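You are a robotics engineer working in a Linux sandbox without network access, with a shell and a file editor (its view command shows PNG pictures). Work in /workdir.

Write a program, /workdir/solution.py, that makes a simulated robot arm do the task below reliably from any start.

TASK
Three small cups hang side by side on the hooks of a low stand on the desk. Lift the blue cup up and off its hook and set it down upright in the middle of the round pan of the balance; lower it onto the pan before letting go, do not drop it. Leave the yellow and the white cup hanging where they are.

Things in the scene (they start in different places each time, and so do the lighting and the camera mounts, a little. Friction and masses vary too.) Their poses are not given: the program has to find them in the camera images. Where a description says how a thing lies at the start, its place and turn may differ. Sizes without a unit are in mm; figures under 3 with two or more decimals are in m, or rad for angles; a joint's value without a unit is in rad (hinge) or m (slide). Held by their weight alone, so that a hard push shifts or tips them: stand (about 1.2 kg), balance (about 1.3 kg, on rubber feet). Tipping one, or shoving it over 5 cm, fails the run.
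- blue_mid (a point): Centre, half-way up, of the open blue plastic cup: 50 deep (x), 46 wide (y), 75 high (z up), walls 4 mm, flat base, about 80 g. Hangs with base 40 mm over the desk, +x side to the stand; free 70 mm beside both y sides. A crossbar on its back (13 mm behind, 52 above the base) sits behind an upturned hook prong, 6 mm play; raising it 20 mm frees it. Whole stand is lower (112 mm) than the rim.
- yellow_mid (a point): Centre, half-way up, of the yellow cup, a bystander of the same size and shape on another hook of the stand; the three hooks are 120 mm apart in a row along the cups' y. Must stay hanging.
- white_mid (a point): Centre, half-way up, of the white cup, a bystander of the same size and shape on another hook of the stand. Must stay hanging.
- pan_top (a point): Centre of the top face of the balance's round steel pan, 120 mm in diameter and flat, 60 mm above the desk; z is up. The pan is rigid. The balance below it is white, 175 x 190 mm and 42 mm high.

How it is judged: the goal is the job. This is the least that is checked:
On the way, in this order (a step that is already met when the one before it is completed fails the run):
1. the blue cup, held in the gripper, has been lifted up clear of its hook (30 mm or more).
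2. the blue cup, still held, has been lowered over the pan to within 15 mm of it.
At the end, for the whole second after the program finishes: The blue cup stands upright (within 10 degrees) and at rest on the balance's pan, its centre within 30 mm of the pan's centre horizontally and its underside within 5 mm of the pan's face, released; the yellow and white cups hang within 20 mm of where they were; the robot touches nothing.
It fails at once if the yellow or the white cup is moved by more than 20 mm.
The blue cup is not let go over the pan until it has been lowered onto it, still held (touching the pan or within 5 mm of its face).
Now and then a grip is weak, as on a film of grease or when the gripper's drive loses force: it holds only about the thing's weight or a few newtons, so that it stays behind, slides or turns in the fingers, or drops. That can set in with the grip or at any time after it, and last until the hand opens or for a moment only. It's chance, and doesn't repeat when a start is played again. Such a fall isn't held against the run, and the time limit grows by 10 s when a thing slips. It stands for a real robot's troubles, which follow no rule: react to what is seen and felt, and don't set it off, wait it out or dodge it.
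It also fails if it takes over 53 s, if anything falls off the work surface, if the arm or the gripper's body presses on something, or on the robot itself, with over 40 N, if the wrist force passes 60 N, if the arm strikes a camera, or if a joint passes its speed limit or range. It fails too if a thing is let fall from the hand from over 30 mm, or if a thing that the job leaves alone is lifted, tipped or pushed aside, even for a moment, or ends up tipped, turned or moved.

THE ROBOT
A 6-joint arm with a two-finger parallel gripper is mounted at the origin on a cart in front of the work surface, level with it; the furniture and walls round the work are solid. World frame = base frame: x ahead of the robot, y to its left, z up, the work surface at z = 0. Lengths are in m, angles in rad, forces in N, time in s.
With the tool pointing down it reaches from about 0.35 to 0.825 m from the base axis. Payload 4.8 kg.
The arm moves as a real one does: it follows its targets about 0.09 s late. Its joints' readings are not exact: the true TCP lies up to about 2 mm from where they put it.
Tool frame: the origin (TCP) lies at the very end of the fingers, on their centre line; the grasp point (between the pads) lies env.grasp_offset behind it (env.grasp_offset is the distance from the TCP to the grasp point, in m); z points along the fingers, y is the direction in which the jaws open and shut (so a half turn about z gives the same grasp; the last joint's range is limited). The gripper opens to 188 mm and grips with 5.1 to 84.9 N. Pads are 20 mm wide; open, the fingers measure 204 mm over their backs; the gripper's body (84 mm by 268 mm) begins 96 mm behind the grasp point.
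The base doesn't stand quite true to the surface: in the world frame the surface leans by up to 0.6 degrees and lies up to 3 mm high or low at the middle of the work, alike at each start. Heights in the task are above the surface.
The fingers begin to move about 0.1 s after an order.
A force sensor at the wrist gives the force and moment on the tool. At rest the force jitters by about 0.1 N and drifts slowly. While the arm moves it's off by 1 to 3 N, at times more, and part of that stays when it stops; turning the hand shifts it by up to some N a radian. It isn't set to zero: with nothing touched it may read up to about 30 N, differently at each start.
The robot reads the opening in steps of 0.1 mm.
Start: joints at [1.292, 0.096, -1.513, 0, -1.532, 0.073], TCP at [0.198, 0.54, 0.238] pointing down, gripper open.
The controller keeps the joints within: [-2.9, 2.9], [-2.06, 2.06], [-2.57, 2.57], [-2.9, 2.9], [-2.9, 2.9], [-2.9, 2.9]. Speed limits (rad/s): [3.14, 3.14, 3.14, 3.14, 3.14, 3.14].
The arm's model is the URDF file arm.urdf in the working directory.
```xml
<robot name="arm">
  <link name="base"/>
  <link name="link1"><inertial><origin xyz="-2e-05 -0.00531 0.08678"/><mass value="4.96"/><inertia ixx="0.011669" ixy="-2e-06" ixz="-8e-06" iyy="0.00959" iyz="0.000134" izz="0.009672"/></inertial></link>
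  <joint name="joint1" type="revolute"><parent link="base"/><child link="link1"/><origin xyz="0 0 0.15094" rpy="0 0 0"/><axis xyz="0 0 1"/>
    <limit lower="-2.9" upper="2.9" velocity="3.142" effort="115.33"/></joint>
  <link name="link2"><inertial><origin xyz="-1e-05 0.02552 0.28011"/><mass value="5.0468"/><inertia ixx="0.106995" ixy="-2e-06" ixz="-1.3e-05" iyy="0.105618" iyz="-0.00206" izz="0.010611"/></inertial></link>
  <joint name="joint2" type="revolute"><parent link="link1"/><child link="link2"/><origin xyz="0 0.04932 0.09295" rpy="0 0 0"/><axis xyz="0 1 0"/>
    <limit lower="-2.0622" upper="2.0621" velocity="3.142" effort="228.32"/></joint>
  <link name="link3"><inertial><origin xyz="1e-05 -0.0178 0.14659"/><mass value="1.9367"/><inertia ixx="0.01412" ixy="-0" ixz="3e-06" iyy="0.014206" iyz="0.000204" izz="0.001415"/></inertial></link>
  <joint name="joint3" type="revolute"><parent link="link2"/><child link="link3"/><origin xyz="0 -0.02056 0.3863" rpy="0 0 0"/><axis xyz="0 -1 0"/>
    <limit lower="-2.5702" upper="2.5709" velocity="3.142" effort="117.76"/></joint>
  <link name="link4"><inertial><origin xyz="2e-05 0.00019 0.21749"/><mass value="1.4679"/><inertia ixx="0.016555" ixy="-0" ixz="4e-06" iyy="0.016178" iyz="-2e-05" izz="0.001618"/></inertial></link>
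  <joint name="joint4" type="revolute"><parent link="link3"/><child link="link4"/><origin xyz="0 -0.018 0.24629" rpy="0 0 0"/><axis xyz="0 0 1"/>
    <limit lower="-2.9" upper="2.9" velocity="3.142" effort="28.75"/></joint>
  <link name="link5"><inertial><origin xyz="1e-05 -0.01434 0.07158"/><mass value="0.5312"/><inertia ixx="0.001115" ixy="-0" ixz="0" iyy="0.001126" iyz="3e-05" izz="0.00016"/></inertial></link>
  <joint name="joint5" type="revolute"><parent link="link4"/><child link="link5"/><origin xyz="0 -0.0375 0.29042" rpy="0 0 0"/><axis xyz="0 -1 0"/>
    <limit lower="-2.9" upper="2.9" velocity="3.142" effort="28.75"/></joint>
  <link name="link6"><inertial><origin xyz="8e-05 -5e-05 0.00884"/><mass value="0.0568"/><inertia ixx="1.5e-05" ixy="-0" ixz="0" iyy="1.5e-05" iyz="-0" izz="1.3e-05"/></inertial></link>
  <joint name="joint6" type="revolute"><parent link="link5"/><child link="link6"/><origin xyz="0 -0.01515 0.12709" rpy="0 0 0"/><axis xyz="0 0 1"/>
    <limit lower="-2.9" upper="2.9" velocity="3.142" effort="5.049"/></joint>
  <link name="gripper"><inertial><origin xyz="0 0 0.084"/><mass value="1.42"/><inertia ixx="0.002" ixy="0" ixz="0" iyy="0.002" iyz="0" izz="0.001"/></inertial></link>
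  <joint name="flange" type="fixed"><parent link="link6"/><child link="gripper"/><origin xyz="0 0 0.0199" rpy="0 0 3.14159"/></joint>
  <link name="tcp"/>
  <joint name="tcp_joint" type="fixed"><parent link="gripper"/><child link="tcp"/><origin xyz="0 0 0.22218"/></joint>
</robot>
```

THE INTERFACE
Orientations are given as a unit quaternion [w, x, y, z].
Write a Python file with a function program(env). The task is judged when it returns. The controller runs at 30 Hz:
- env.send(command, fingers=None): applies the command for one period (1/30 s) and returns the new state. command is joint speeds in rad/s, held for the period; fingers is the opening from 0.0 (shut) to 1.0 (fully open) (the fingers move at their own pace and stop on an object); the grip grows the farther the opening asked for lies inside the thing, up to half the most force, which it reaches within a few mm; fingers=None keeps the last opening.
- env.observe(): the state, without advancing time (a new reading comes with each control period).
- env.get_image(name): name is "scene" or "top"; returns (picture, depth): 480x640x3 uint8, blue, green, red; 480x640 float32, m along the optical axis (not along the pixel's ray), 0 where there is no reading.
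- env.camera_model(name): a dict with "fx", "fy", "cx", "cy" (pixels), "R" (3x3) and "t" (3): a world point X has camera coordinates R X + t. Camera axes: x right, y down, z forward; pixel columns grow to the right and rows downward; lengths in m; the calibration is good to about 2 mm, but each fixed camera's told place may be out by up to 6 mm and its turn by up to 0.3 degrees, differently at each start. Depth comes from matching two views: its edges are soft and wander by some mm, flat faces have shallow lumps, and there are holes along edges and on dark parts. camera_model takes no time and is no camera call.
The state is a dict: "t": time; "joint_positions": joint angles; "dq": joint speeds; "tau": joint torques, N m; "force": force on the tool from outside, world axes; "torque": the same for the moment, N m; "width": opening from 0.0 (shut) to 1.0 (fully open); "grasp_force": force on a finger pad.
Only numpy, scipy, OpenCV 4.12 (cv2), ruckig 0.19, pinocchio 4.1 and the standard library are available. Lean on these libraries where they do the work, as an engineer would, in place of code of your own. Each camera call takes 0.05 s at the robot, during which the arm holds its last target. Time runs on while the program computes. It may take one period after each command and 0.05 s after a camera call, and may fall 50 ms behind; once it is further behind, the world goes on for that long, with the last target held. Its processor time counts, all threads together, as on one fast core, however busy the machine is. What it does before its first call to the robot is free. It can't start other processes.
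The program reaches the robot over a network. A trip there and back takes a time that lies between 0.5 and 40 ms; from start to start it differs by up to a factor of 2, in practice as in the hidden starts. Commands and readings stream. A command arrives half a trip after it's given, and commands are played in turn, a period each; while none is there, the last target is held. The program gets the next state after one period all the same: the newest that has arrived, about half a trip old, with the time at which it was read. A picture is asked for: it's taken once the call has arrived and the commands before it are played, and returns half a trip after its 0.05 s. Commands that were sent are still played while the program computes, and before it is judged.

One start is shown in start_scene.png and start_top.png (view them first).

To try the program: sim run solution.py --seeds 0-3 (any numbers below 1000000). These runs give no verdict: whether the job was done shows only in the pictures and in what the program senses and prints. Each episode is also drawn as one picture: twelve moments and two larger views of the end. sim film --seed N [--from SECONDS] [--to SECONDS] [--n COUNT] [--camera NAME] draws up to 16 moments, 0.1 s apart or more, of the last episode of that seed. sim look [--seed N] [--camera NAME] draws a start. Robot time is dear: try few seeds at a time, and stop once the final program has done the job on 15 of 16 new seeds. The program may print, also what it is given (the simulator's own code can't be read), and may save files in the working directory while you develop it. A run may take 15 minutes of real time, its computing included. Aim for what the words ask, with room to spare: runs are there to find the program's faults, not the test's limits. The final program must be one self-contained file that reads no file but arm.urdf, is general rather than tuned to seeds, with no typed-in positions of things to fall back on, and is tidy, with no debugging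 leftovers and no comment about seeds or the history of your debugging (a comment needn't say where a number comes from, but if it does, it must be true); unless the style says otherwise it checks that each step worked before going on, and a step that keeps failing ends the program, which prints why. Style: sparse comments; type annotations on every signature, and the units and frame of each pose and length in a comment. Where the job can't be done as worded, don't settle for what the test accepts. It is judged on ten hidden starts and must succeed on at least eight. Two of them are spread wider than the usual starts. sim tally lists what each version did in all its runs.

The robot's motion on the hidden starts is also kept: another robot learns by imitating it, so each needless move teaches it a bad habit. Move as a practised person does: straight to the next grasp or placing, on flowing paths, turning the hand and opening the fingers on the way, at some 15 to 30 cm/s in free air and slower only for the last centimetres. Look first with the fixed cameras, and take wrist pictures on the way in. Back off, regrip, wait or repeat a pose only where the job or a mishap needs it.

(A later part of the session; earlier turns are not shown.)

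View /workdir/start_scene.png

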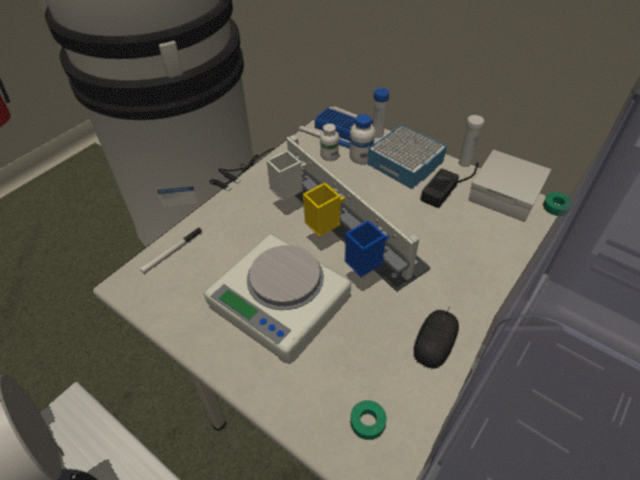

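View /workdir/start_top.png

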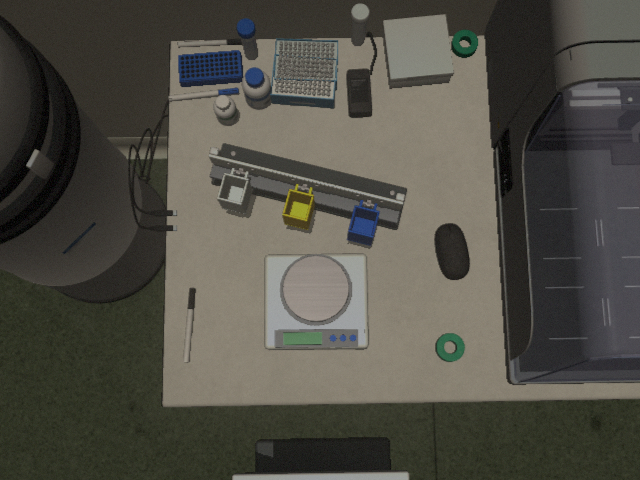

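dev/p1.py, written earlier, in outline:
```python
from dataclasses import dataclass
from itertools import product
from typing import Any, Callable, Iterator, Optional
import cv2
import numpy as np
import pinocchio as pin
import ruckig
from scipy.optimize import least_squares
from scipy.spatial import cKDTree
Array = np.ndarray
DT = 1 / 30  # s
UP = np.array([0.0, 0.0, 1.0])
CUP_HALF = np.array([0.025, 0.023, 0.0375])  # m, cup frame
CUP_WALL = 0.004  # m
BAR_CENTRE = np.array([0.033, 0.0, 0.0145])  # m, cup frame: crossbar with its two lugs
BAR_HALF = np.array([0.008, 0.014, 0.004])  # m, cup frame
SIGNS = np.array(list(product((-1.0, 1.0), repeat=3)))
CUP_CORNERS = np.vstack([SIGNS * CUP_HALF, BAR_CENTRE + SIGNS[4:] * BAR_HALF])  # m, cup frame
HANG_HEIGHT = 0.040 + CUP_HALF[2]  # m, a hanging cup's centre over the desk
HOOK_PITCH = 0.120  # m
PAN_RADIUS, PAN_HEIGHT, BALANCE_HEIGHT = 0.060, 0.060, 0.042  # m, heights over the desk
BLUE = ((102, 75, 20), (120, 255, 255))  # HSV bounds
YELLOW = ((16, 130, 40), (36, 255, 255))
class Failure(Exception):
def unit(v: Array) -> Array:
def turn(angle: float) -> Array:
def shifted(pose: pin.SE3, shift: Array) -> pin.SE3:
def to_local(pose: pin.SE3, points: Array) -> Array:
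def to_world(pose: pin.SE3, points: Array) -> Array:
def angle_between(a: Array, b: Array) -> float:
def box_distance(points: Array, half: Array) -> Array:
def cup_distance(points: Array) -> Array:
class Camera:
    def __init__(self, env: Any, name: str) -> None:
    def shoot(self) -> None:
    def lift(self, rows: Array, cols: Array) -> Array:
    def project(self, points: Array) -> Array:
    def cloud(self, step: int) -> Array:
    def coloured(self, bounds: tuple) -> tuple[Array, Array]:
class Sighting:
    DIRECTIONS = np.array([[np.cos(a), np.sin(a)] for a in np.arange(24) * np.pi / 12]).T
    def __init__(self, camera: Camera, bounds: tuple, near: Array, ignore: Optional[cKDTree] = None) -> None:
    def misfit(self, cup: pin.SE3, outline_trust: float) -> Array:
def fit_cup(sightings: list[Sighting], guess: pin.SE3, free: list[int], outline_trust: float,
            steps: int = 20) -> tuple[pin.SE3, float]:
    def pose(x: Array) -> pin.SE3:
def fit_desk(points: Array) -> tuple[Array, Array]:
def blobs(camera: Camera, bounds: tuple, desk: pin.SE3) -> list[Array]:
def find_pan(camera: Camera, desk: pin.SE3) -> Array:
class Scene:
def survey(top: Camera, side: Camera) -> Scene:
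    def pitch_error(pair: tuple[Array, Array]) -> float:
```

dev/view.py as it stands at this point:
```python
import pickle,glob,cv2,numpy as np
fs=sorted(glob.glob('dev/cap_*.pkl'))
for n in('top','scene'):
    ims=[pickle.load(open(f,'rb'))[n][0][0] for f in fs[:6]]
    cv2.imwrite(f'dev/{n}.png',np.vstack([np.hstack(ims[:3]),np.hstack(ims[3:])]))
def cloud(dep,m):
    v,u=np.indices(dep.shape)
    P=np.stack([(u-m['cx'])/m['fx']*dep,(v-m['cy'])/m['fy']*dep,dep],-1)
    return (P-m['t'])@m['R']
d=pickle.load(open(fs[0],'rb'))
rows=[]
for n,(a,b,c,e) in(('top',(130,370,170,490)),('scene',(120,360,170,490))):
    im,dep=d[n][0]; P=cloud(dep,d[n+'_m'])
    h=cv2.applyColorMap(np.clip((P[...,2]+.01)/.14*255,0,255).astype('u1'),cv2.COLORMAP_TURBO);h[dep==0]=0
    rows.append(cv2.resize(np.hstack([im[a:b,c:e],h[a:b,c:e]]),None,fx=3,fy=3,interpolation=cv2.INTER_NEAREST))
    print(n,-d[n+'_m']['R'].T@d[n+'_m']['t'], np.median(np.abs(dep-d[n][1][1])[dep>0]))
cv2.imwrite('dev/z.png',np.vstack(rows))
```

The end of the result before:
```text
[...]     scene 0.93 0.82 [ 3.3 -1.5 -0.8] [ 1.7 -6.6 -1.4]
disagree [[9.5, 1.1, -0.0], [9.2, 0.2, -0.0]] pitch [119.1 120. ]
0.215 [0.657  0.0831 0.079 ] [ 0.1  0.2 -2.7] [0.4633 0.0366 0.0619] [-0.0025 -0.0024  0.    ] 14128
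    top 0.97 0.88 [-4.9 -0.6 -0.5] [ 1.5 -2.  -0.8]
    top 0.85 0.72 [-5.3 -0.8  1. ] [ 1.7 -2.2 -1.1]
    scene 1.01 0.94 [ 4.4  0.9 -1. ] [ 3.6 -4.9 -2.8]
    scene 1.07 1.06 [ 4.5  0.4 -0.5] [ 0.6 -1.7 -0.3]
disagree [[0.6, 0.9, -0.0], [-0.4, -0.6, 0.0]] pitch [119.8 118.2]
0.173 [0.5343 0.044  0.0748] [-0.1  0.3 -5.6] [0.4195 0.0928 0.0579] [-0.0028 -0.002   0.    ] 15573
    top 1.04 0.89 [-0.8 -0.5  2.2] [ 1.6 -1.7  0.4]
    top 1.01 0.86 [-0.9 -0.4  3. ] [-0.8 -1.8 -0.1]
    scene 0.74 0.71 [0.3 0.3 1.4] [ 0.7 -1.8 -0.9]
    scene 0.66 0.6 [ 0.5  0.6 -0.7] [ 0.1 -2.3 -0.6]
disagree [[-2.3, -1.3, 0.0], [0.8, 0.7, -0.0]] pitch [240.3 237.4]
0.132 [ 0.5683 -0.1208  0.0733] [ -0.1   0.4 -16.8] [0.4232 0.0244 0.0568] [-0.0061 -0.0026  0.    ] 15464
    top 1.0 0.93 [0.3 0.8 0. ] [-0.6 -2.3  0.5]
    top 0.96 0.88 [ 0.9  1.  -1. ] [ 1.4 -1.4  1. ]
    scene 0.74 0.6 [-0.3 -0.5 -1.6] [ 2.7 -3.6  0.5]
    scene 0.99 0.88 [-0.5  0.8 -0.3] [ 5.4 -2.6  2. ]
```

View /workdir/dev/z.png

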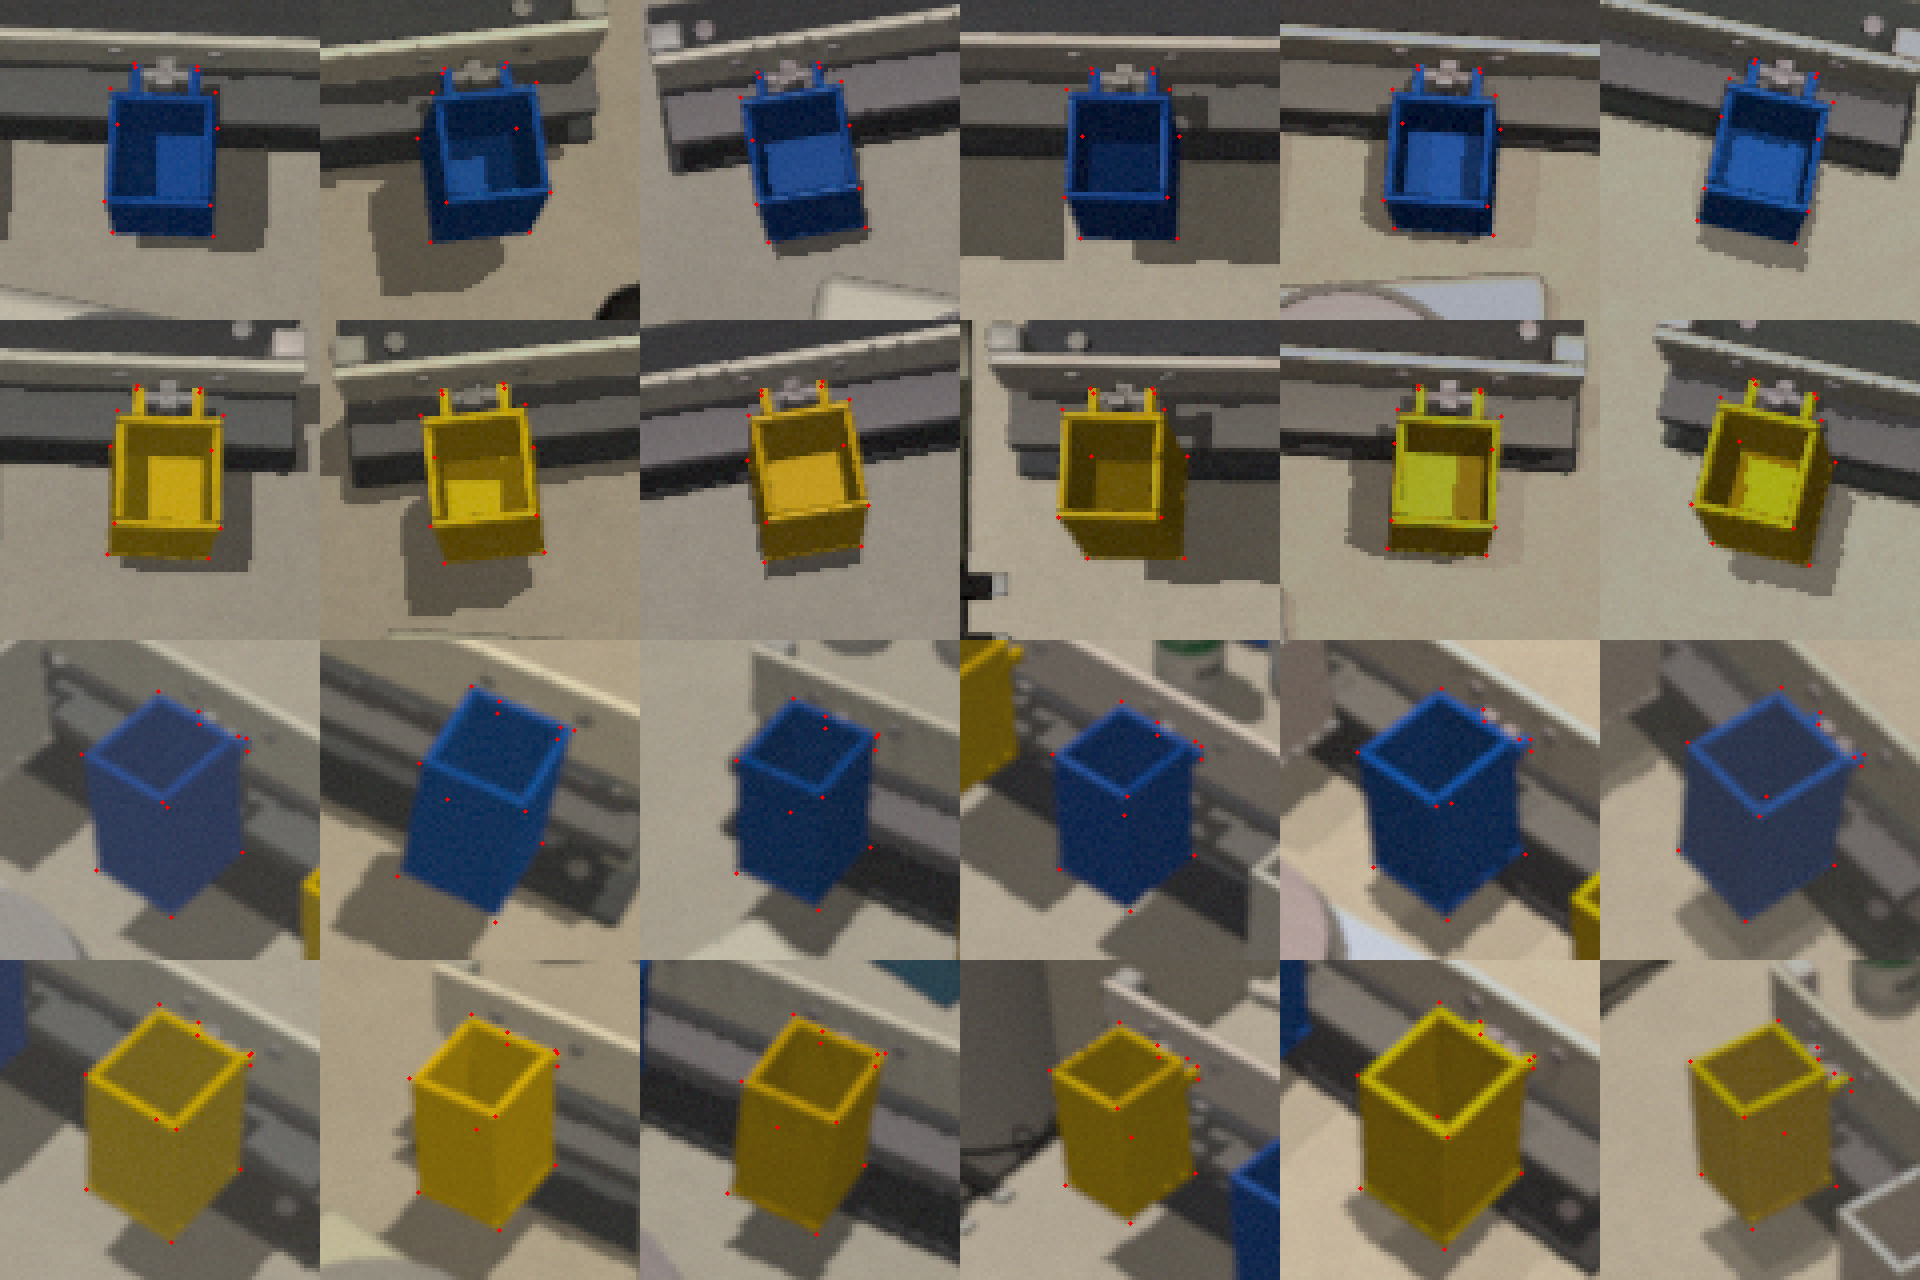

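```bash
cd /workdir; cat > dev/m1.py <<'E'

# ---------------------------------------------------------------- motion
MAX_OPENING = 0.188
@dataclass
class Leg:
    """A straight move of the tool to pose; the next leg sets in when blend (m) is left of this one."""
    pose: pin.SE3
    speed: float = 0.28  # m/s
    blend: float = 0.0


def progress(length: float, speed: float) -> Array:
    """Distance covered (m) after each period of a jerk-limited move from rest to rest."""
    move, profile = ruckig.InputParameter(1), ruckig.Trajectory(1)
    move.target_position = [length]
    move.max_velocity, move.max_acceleration, move.max_jerk = [speed], [0.8], [5.0]
    ruckig.Ruckig(1).calculate(move, profile)
    return np.array([profile.at_time(min(t, profile.duration))[0][0] for t in np.arange(DT, profile.duration + DT, DT)])


def tool_path(start: pin.SE3, legs: list[Leg]) -> list[pin.SE3]:
    """Tool poses, one a period. Legs overlap in time, which rounds the corners."""
    parts, begin, previous = [], 0, start
    for leg in legs:
        shift = leg.pose.translation - previous.translation
        spin = pin.log3(leg.pose.rotation @ previous.rotation.T)
        length = max(np.linalg.norm(shift), 0.2 * np.linalg.norm(spin), 1e-5)
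        covered = progress(length, leg.speed)
        parts.append((begin, covered / length, shift, spin))
        begin += int(np.searchsorted(covered, length - leg.blend - 1e-9)) + 1
        previous = leg.pose
    path = []
    for tick in range(max(first + len(share) for first, share, _, _ in parts)):
        rotation, place = start.rotation, start.translation
        for first, share, shift, spin in parts:
            if tick >= first:
                done = share[min(tick - first, len(share) - 1)]
                rotation, place = pin.exp3(done * spin) @ rotation, place + done * shift
        path.append(pin.SE3(rotation, place))
    return path

class Arm:
    def __init__(self, env, model):
        self.env, self.model, self.data = env, model, model.createData()
        self.tcp = model.getFrameId("tcp")
        self.state = env.observe()
        self.target = np.array(self.state["joint_positions"])
    def forward(self, q):
        pin.framesForwardKinematics(self.model, self.data, q)
        return self.data.oMf[self.tcp].copy()
    def inverse(self, pose, q):
        for _ in range(2):
            now = self.forward(q)
            error = np.r_[pose.translation - now.translation, pin.log3(pose.rotation @ now.rotation.T)]
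            J = pin.computeFrameJacobian(self.model, self.data, q, self.tcp, pin.LOCAL_WORLD_ALIGNED)
            q = q + J.T @ np.linalg.solve(J @ J.T + 1e-5*np.eye(6), error)
        return q
    def step(self, q, opening=None):
        self.state = self.env.send((q-self.target)/DT, None if opening is None else opening/MAX_OPENING)
        self.target = q
        s=self.state
        LOG.append(np.r_[s['t'],self.forward(q).translation,self.forward(s['joint_positions']).translation,s['force'],s['width']*188,s['grasp_force']])
    def move(self, legs, opening=None, stop=None):
        for p in tool_path(self.forward(self.target), legs):
            self.step(self.inverse(p,self.target), opening)
            if stop and stop(): return True
LOG=[]
def program(env):
    import pickle,time
    model=pin.buildModelFromUrdf("arm.urdf")
    top,side=Camera(env,"top"),Camera(env,"scene")
    s=survey(top,side); arm=Arm(env,model); print(arm.state['t'],s.hook,s.pan)
    ims={}
    def snap(k): ims[k]=[env.get_image(n) for n in("scene","top")]
    R=s.hook.rotation@np.diag([1.,-1,-1])
    g=pin.SE3(R,s.hook.translation-0.0075*UP)
    arm.move([Leg(shifted(g,UP*.12),blend=.06),Leg(g,.2)],0.09)
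    for _ in range(3): arm.step(arm.target)
    snap('pre')
    for _ in range(20): arm.step(arm.target,0.)
    snap('grip')
    p=pin.SE3(R,s.pan+UP*.03)
    arm.move([Leg(shifted(g,UP*.085),.2,.025),Leg(shifted(p,UP*.06))])
    snap('hover')
    arm.move([Leg(shifted(p,UP*.007),.15)])
    for _ in range(4): arm.step(arm.target)
    f0=arm.state['force'][2]
    arm.move([Leg(shifted(p,-UP*.006),.01)],stop=lambda:arm.state['force'][2]-f0>3)
    for _ in range(8): arm.step(arm.target)
    snap('down')
    for _ in range(12): arm.step(arm.target,.08)
    arm.move([Leg(shifted(p,UP*.09))])
    snap('end')
    pickle.dump((ims,np.array(LOG),s.hook.homogeneous,s.pan,side.pose.homogeneous,top.pose.homogeneous),open(f"dev/m1_{time.time_ns()}.pkl","wb"))
E
cat dev/p1.py dev/m1.py > dev/try1.py; sim run dev/try1.py --seeds 1; python3 -c "
import pickle,glob,numpy as np,cv2
ims,L,*_=pickle.load(open(sorted(glob.glob('dev/m1_*.pkl'))[-1],'rb'))
np.set_printoptions(suppress=True,precision=2,linewidth=200,threshold=100000)
L[:,1:7]*=1000;L[:,7:10]-=L[0,7:10];print(L[0:100:8]);print(L[100::2])
cv2.imwrite('dev/z.png',np.vstack([np.hstack([cv2.resize(ims[k][0][0][60:380,170:490],None,fx=2,fy=2) for k in ('pre','hover','down')]),np.hstack([ims['pre'][1][0],ims['hover'][1][0],ims['end'][0][0]])]))"
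```

View /workdir/dev/z.png

```text
seed 1: ran (12.08 s, 0.2 s of it while the program computed)
  peaks (forces smoothed over 0.04 s; joint_speed as a share of its limit): {'wrist_N': 6.29, 'joint_speed': 0.2}
  printed:
    disagree [[-4.4, 7.4, 0.0], [-3.8, 9.6, 0.0]] pitch [240.  237.8]
    0.3   R =
       0.995228  -0.0974769   0.0043705
      0.0974901    0.995232 -0.00292432
    -0.00406461  0.00333645    0.999986
      p =  0.644147 -0.163095 0.0742044
     [0.49011029 0.03816811 0.05796593]
seed 1 drawn, picture: /workdir/pics/film_7_1.png
1 run
[[   0.33  196.47  541.09  238.2   196.46  541.11  238.21    0.      0.      0.    188.      0.  ]
 [   0.6   207.27  524.09  236.96  199.25  536.31  240.61   -1.14    0.91    0.59  149.96    0.  ]
 [   0.87  243.18  467.61  232.83  231.16  487.22  236.2    -0.28    0.6    -0.57   92.94    0.  ]
 [   1.13  283.16  404.72  228.23  271.48  424.19  231.94   -0.86    0.42   -0.25   90.02    0.  ]
 [   1.4   323.15  341.83  223.63  311.51  361.2   227.48    0.61    0.46   -0.34   90.02    0.  ]
 [   1.67  363.13  278.94  219.03  351.45  298.25  222.94   -1.18    1.14   -0.06   90.02    0.  ]
 [   1.93  403.11  216.05  214.43  391.32  235.33  218.48    1.05    0.75   -0.77   90.02    0.  ]
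 [   2.2   443.09  153.15  209.83  428.35  171.06  212.93    0.5     0.78   -1.05   90.02    0.  ]
 [   2.47  483.08   90.26  205.23  467.79  108.39  208.44   -0.06   -0.28    0.07   90.02    0.  ]
 [   2.73  523.06   27.37  200.63  507.55   45.97  204.01   -0.42   -0.28    0.8    90.02    0.  ]
 [   3.    563.04  -35.52  196.03  547.41  -16.48  199.62   -1.05   -0.16   -0.14   90.02    0.  ]
 [   3.27  603.02  -98.41  191.43  588.    -79.01  195.21   -0.31    0.47   -0.48   90.02    0.  ]
 [   3.53  636.55 -151.14  180.97  627.2  -140.25  189.4    -1.09   -0.04    0.83   90.02    0.  ]]
[[   3.67  643.18 -161.58  160.77  636.53 -161.93  177.06    0.18    1.76    0.54   90.02    0.  ]
 [   3.73  644.04 -162.92  147.72  640.09 -165.97  166.49   -0.46   -1.1    -0.45   90.02    0.  ]
 [   3.8   644.15 -163.1   134.37  643.71 -167.64  155.54    1.49   -0.22    1.16   90.02    0.  ]
 [   3.87  644.15 -163.1   121.04  644.34 -167.73  142.27   -0.47    0.27   -0.62   90.02    0.  ]
 [   3.93  644.15 -163.1   107.7   644.46 -167.74  128.87   -1.18    0.26   -1.33   90.02    0.  ]
 [   4.    644.15 -163.1    94.62  644.59 -167.79  115.57   -0.51    0.34   -0.5    90.02    0.  ]
 [   4.07  644.15 -163.1    83.01  644.61 -167.74  102.39   -0.02    0.99   -0.07   90.02    0.  ]
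 [   4.13  644.15 -163.1    74.32  644.44 -167.73   90.29   -0.07    0.31   -0.38   90.02    0.  ]
 [   4.2   644.15 -163.1    69.16  644.02 -167.63   80.2    -0.36   -0.24   -0.83   90.02    0.  ]
 [   4.27  644.15 -163.1    67.08  643.41 -167.51   73.16    0.03    0.05   -0.99   90.02    0.  ]
 [   4.33  644.15 -163.1    66.71  643.16 -167.47   69.69   -0.55    0.04   -0.46   90.02    0.  ]
 [   4.4   644.15 -163.1    66.7   643.2  -167.47   68.6    -0.49    0.25   -0.09   90.02    0.  ]
 [   4.47  644.15 -163.1    66.7   643.22 -167.5    68.32   -0.4     0.06   -0.1    90.02    0.  ]
 [   4.64  644.15 -163.1    66.7   643.11 -166.36   67.64   -0.21   -0.01    0.24   90.02    0.  ]
 [   4.71  644.15 -163.1    66.7   643.1  -165.93   67.45   -0.22   -0.11   -0.01   87.29    0.  ]
 [   4.78  644.15 -163.1    66.7   643.08 -165.62   67.29   -0.3     0.22    0.29   75.08    0.  ]
 [   4.84  644.15 -163.1    66.7   643.08 -165.38   67.19   -0.17    0.18    0.24   59.94    0.  ]
 [   4.91  644.15 -163.1    66.7   643.08 -165.32   67.16   -0.36   -0.4     0.45   45.71   42.39]
 [   4.97  644.15 -163.1    66.7   643.08 -165.29   67.16   -0.36   -0.23    0.39   45.71   42.39]
 [   5.04  644.15 -163.1    66.7   643.07 -165.29   67.15   -0.37   -0.16    0.46   45.71   42.39]
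 [   5.11  644.15 -163.1    66.7   643.08 -165.29   67.16   -0.31   -0.26    0.53   45.71   42.39]
 [   5.17  644.15 -163.1    66.7   643.08 -165.28   67.15   -0.46   -0.52    0.57   45.71   42.39]
 [   5.24  644.15 -163.1    66.7   643.08 -165.27   67.16   -0.59   -0.57    0.58   45.71   42.4 ]
 [   5.41  644.15 -163.1    66.95  643.07 -165.21   67.14   -0.63   -0.75    0.69   45.71   42.4 ]
 [   5.47  644.15 -163.1    68.68  643.07 -165.17   67.15   -0.69   -0.68    0.72   45.71   42.39]
 [   5.54  644.15 -163.1    73.32  643.05 -165.12   67.15    0.59   -0.84    0.49   45.71   42.4 ]
 [   5.61  644.15 -163.1    81.49  641.83 -164.15   67.52    2.07    0.33   -2.08   45.71   42.4 ]
 [   5.67  644.15 -163.1    92.75  639.14 -163.05   71.95   -0.14    0.89   -4.05   45.71   42.39]
 [   5.74  644.15 -163.1   105.71  639.51 -163.19   83.63   -0.45    0.69   -2.26   45.71   42.39]
 [   5.81  644.15 -163.1   118.98  640.67 -163.48   98.18   -0.69   -0.2    -0.76   45.71   42.39]
 [   5.88  644.15 -163.1   131.31  641.68 -163.66  112.12   -0.1     0.22   -0.43   45.71   42.39]
 [   5.94  644.   -162.9   141.24  641.88 -163.7   124.91   -0.51    0.08   -0.49   45.71   42.39]
 [   6.01  642.95 -161.53  147.7   642.03 -163.76  135.8    -0.17   -0.05    0.33   45.71   42.39]
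 [   6.08  640.13 -157.84  150.73  641.47 -163.19  143.9     0.53   -1.27    1.11   45.71   42.39]
 [   6.14  635.16 -151.35  151.45  640.01 -160.25  149.44   -0.07   -0.31   -0.14   45.71   42.39]
 [   6.21  628.03 -142.03  151.31  636.67 -154.72  153.15    0.75   -0.66    1.3    45.71   42.39]
 [   6.28  618.8  -129.98  151.09  629.   -145.79  153.08    0.2    -0.86   -0.63   45.71   42.39]
 [   6.34  608.09 -115.98  150.83  620.19 -134.39  152.82   -0.45   -0.83   -1.55   45.71   42.39]
 [   6.41  596.79 -101.21  150.55  610.03 -120.81  152.83    0.57    0.37   -0.1    45.71   42.39]
 [   6.47  585.44  -86.39  150.28  599.01 -106.15  152.82    0.37   -0.28   -1.56   45.71   42.39]
 [   6.54  574.1   -71.57  150.    587.78  -91.3   152.74   -0.3     0.73   -0.8    45.71   42.39]
 [   6.61  562.75  -56.75  149.73  576.5   -76.44  152.6    -0.63    0.19   -1.54   45.71   42.39]
 [   6.67  551.41  -41.93  149.45  565.21  -61.63  152.43   -0.82   -0.6    -0.73   45.71   42.39]
 [   6.74  540.07  -27.11  149.18  553.92  -46.84  152.25   -0.26   -0.91    0.03   45.71   42.39]
 [   6.81  528.73  -12.3   148.9   542.63  -32.05  152.05   -0.53    0.56   -1.88   45.71   42.39]
 [   6.88  517.81    1.98  148.64  531.37  -17.31  151.86    0.34   -0.     -0.66   45.71   42.39]
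 [   6.94  508.17   14.58  148.4   520.35   -2.81  151.7    -1.03    0.7    -0.41   45.71   42.39]
 [   7.01  500.54   24.54  148.22  509.53   11.35  151.59   -1.21    0.08   -1.1    45.71   42.39]
 [   7.08  495.08   31.68  148.09  499.13   24.88  151.41   -5.09    6.6     0.5    45.71   42.39]
 [   7.14  491.77   36.    148.01  493.84   31.36  151.1    -1.09    0.58   -0.41   45.71   42.39]
 [   7.21  490.39   37.8   147.97  490.54   36.05  150.4    -1.21    0.85   -1.     45.71   42.39]
 [   7.28  490.11   38.17  147.97  489.1    37.81  149.73   -0.64    0.72   -0.97   45.71   42.39]
 [   7.44  490.11   38.17  147.94  489.01   37.82  148.72   -0.52   -0.21   -0.6    45.71   42.39]
 [   7.51  490.11   38.17  147.13  489.18   37.89  148.58   -0.53   -0.03   -0.43   45.71   42.39]
 [   7.58  490.11   38.17  144.11  489.42   37.95  148.01   -0.48    0.21   -0.15   45.71   42.39]
 [   7.64  490.11   38.17  137.79  489.78   37.97  146.11   -0.32   -0.11    0.26   45.71   42.39]
 [   7.71  490.11   38.17  128.94  490.27   37.72  141.81   -0.23    0.14    1.31   45.71   42.39]
 [   7.78  490.11   38.17  119.03  490.38   37.31  133.45   -0.27   -0.3     0.5    45.71   42.39]
 [   7.84  490.11   38.17  109.46  489.94   36.98  123.12   -0.81    0.89   -0.25   45.71   42.39]
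 [   7.91  490.11   38.17  101.66  489.59   36.7   112.85   -0.64   -0.09   -0.8    45.71   42.39]
 [   7.97  490.11   38.17   96.98  489.26   36.48  104.17   -0.05    0.42   -1.32   45.71   42.39]
 [   8.04  490.11   38.17   95.22  489.07   36.33   98.45   -0.83    0.2    -2.03   45.71   42.39]
 [   8.11  490.11   38.17   94.97  489.24   36.27   95.96   -0.28    0.19   -1.25   45.71   42.39]
 [   8.18  490.11   38.17   94.97  489.59   36.28   95.44   -0.14    0.26   -0.66   45.71   42.39]
 [   8.24  490.11   38.17   94.97  489.76   36.3    95.43   -0.24    0.29   -0.61   45.71   42.39]
 [   8.31  490.11   38.17   94.94  489.76   36.29   95.4    -0.29    0.28   -0.54   45.71   42.39]
 [   8.38  490.11   38.17   94.41  489.76   36.21   95.37   -0.35    0.22   -0.34   45.71   42.39]
 [   8.44  490.11   38.17   93.75  489.97   36.1    95.16   -0.2     0.31   -0.49   45.71   42.39]
 [   8.51  490.11   38.17   93.08  489.91   36.08   94.4    -0.28    0.03   -0.63   45.71   42.39]
 [   8.57  490.11   38.17   92.41  489.76   36.07   93.59   -0.27    0.14   -0.81   45.71   42.39]
 [   8.64  490.11   38.17   91.75  489.74   36.08   92.89   -0.52    0.26   -0.61   45.71   42.39]
 [   8.71  490.11   38.17   91.08  489.71   36.05   92.18   -0.34   -0.03   -0.71   45.71   42.39]
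 [   8.78  490.11   38.17   90.41  489.7    36.05   91.5    -0.25    0.19   -0.8    45.71   42.39]
 [   8.84  490.11   38.17   89.75  489.69   36.06   90.82   -0.29    0.01   -0.47   45.71   42.39]
 [   8.91  490.11   38.17   89.08  489.69   36.06   90.15   -0.62    0.05   -0.78   45.71   42.39]
 [   8.97  490.11   38.17   88.41  489.68   36.05   89.49   -0.56    0.14   -0.84   45.71   42.39]
 [   9.04  490.11   38.17   87.75  489.78   36.06   89.3    -0.91    0.19    2.93   45.71   42.39]
 [   9.11  490.11   38.17   87.75  489.89   36.07   89.27   -1.58    0.03    5.89   45.71   42.39]
 [   9.18  490.11   38.17   87.75  490.07   36.11   89.26   -1.23    0.22    6.38   45.71   42.39]
 [   9.24  490.11   38.17   87.75  490.12   36.12   89.26   -1.45    0.36    6.44   45.71   42.39]
 [   9.31  490.11   38.17   87.75  490.12   36.11   89.26   -1.4     0.35    6.47   45.71   42.39]
 [   9.48  490.11   38.17   87.75  490.12   36.12   89.26   -1.39    0.38    6.54   45.71   42.39]
 [   9.55  490.11   38.17   87.75  490.52   36.17   88.85    0.13    0.3     0.8    48.54    0.  ]
 [   9.62  490.11   38.17   87.75  490.76   36.23   87.97   -0.35    0.33    0.23   60.75    0.  ]
 [   9.68  490.11   38.17   87.75  490.67   36.2    87.84   -0.11    0.12    0.27   74.07    0.  ]
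 [   9.75  490.11   38.17   87.75  490.63   36.17   87.78   -0.23    0.12    0.51   78.51    0.  ]
 [   9.82  490.11   38.17   87.75  490.62   36.19   87.76   -0.31    0.18    0.45   79.62    0.  ]
 [   9.88  490.11   38.17   87.99  490.61   36.2    87.76   -0.41    0.25    0.32   79.92    0.  ]
 [   9.95  490.11   38.17   89.72  490.62   36.2    87.76   -0.51    0.19    0.21   80.02    0.  ]
 [  10.02  490.11   38.17   94.36  490.49   36.17   87.78   -0.18    0.29    0.14   80.02    0.  ]
 [  10.08  490.11   38.17  102.54  489.27   36.01   88.56    1.51    0.18   -2.66   80.02    0.  ]
 [  10.15  490.11   38.17  114.01  486.89   35.63   95.52   -0.43   -0.02   -0.67   80.02    0.  ]
 [  10.22  490.11   38.17  127.52  486.23   35.5   107.4    -0.33   -0.64    0.48   80.02    0.  ]
 [  10.28  490.11   38.17  141.59  487.     35.61  120.94    0.66   -0.56    0.13   80.02    0.  ]
 [  10.35  490.11   38.17  154.74  487.68   35.72  135.07    0.28   -0.33    0.56   80.02    0.  ]
 [  10.42  490.11   38.17  165.49  488.06   35.77  148.61   -0.54    0.14    0.41   80.02    0.  ]
 [  10.48  490.11   38.17  172.81  488.36   35.81  160.11    0.5    -0.21    1.32   80.02    0.  ]
 [  10.55  490.11   38.17  176.63  488.63   35.84  168.62   -0.31   -0.51    0.67   80.02    0.  ]
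 [  10.62  490.11   38.17  177.86  488.94   35.9   173.92    0.28   -0.      0.74   80.02    0.  ]
 [  10.68  490.11   38.17  177.97  489.     35.92  176.2    -0.41   -0.17    0.65   80.02    0.  ]]
```

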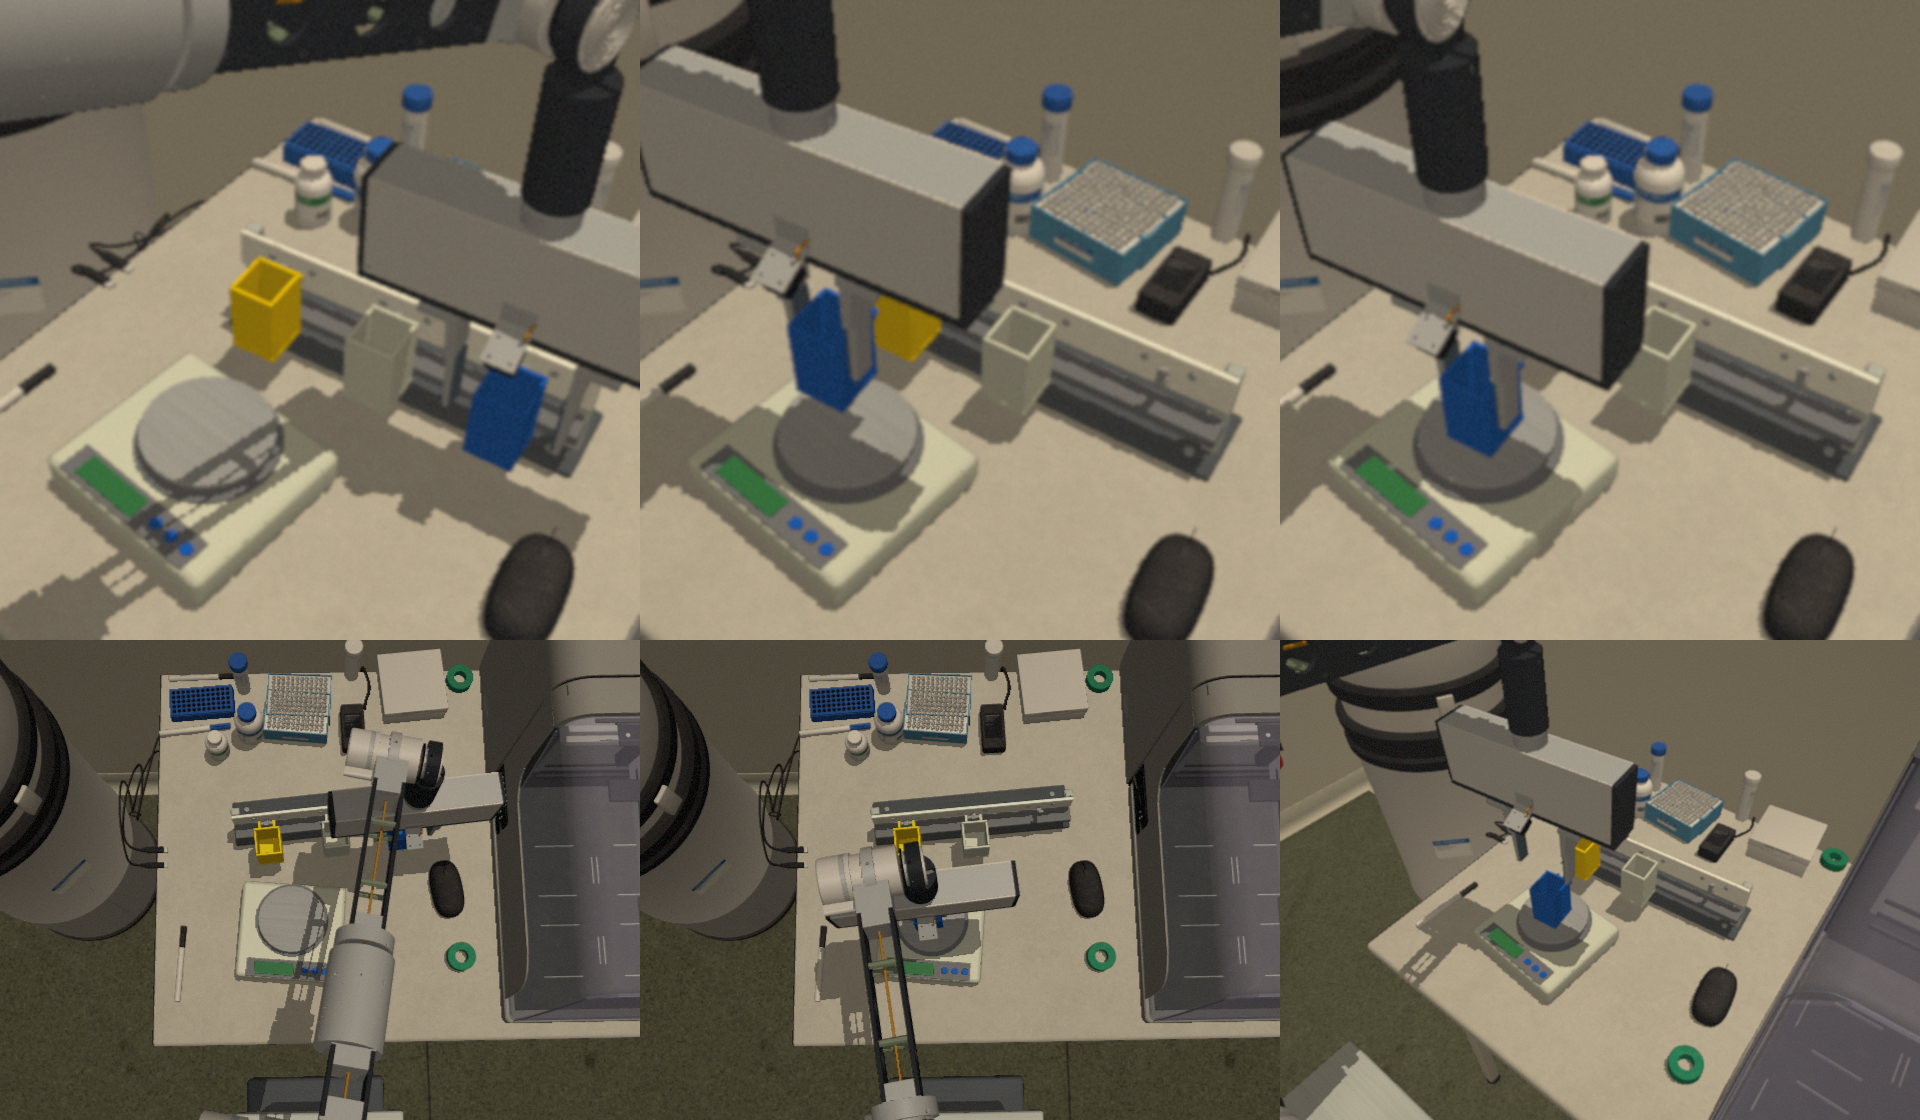

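```bash
cd /workdir; cat > dev/t2.py <<'E'
import sys,glob,pickle,time;sys.path.insert(0,'dev')
from p1 import *
ims,L,hook,pan,sp,tp=pickle.load(open(sorted(glob.glob('dev/m1_*.pkl'))[-1],'rb'))
d=pickle.load(open(sorted(glob.glob('dev/cap_*.pkl'))[0],'rb'))
class Env:
    def camera_model(s,n): return d[n+'_m']
    def get_image(s,n): return ims[s.k][n=='top']
e=Env();c=Camera(e,'scene');c.pose=pin.SE3(sp);hook=pin.SE3(hook)
for k,z in(('hover',.1487),('down',.0893),('end',.0893)):
    e.k=k;c.shoot();g=pin.SE3(hook.rotation,np.array([.4895,.037,z+.0075]))
    for tr in(.3,.7,1.5):
      for fr in([0,1,2],[0,1,2,4]):
        t=time.process_time();cup,er=fit_cup([Sighting(c,BLUE,g.translation)],g,fr,tr);D=g.inverse()*cup
        print(k,tr,(D.translation*1e3).round(1),np.degrees(pin.log3(D.rotation)).round(1),round(er*1e3,2),round(time.process_time()-t,3))
e.k='end';c.shoot();T=pin.SE3(hook.rotation@np.diag([1.,-1,-1]),np.array([.489,.036,.177]))
P=to_local(T,c.cloud(1));P=P[(abs(P[:,0])<.15)&(abs(P[:,1])<.16)&(P[:,2]<.01)&(P[:,2]>-.4)]
im=np.full((840,1300,3),255,'u1')
for p in P:
    im[int((p[2]+.4)*2000),int((p[0]+.15)*2000)]=0;im[int((p[2]+.4)*2000),int((p[1]+.16)*2000)+640]=0
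for z in np.arange(-.4,.01,.05): cv2.putText(im,f'{z:.2f}__',(0,int((z+.4)*2000)),0,.4,(0,0,255))
for x in np.arange(-.15,.151,.05): cv2.putText(im,f'|{x:.2f}',(int((x+.15)*2000),830),0,.4,(0,0,255));cv2.putText(im,f'|{x:.2f}',(int((x+.16)*2000)+640,830),0,.4,(0,0,255))
cv2.imwrite('dev/z.png',im)
E
OMP_NUM_THREADS=1 python3 dev/t2.py
```

View /workdir/dev/z.png

```text
hover 0.3 [ 1.1  3.6 -3. ] [ 0. -0.  0.] 0.64 0.027
hover 0.3 [ 0.6  1.6 -1.3] [-0.   1.5  0. ] 0.72 0.012
hover 0.7 [ 1.1  3.6 -2.9] [ 0. -0.  0.] 0.87 0.013
hover 0.7 [ 1.2  3.4 -2.6] [ 0.  -1.2  0. ] 0.86 0.012
hover 1.5 [ 1.2  3.7 -3.2] [ 0. -0.  0.] 1.32 0.013
hover 1.5 [ 1.4  3.7 -2.8] [ 0.  -1.8  0. ] 1.29 0.014
down 0.3 [ 1.7  2.  -3.7] [ 0. -0.  0.] 0.5 0.016
down 0.3 [ 0.4 -0.  -1.5] [ 0.  -2.6  0. ] 0.6 0.01
down 0.7 [ 1.8  2.  -3.8] [ 0. -0.  0.] 0.66 0.017
down 0.7 [ 1.2  2.  -3. ] [ 0. -3.  0.] 0.65 0.017
down 1.5 [ 1.8  2.1 -3.9] [ 0. -0.  0.] 0.99 0.014
down 1.5 [ 1.3  2.  -3.1] [ 0.  -3.5  0. ] 0.97 0.012
end 0.3 [ 2.  -1.3 -0.8] [ 0. -0.  0.] 0.57 0.012
end 0.3 [ 2.  -1.5  0.4] [-0.  2.  0.] 0.55 0.014
end 0.7 [ 2.  -1.  -1.5] [ 0. -0.  0.] 0.69 0.01
end 0.7 [ 2.  -1.2 -0.4] [-0.   1.5  0. ] 0.68 0.018
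end 1.5 [ 2.4  1.9 -4.5] [ 0. -0.  0.] 0.87 0.02
end 1.5 [ 2.5  1.9 -4.6] [ 0.  -0.2  0. ] 0.88 0.019
```

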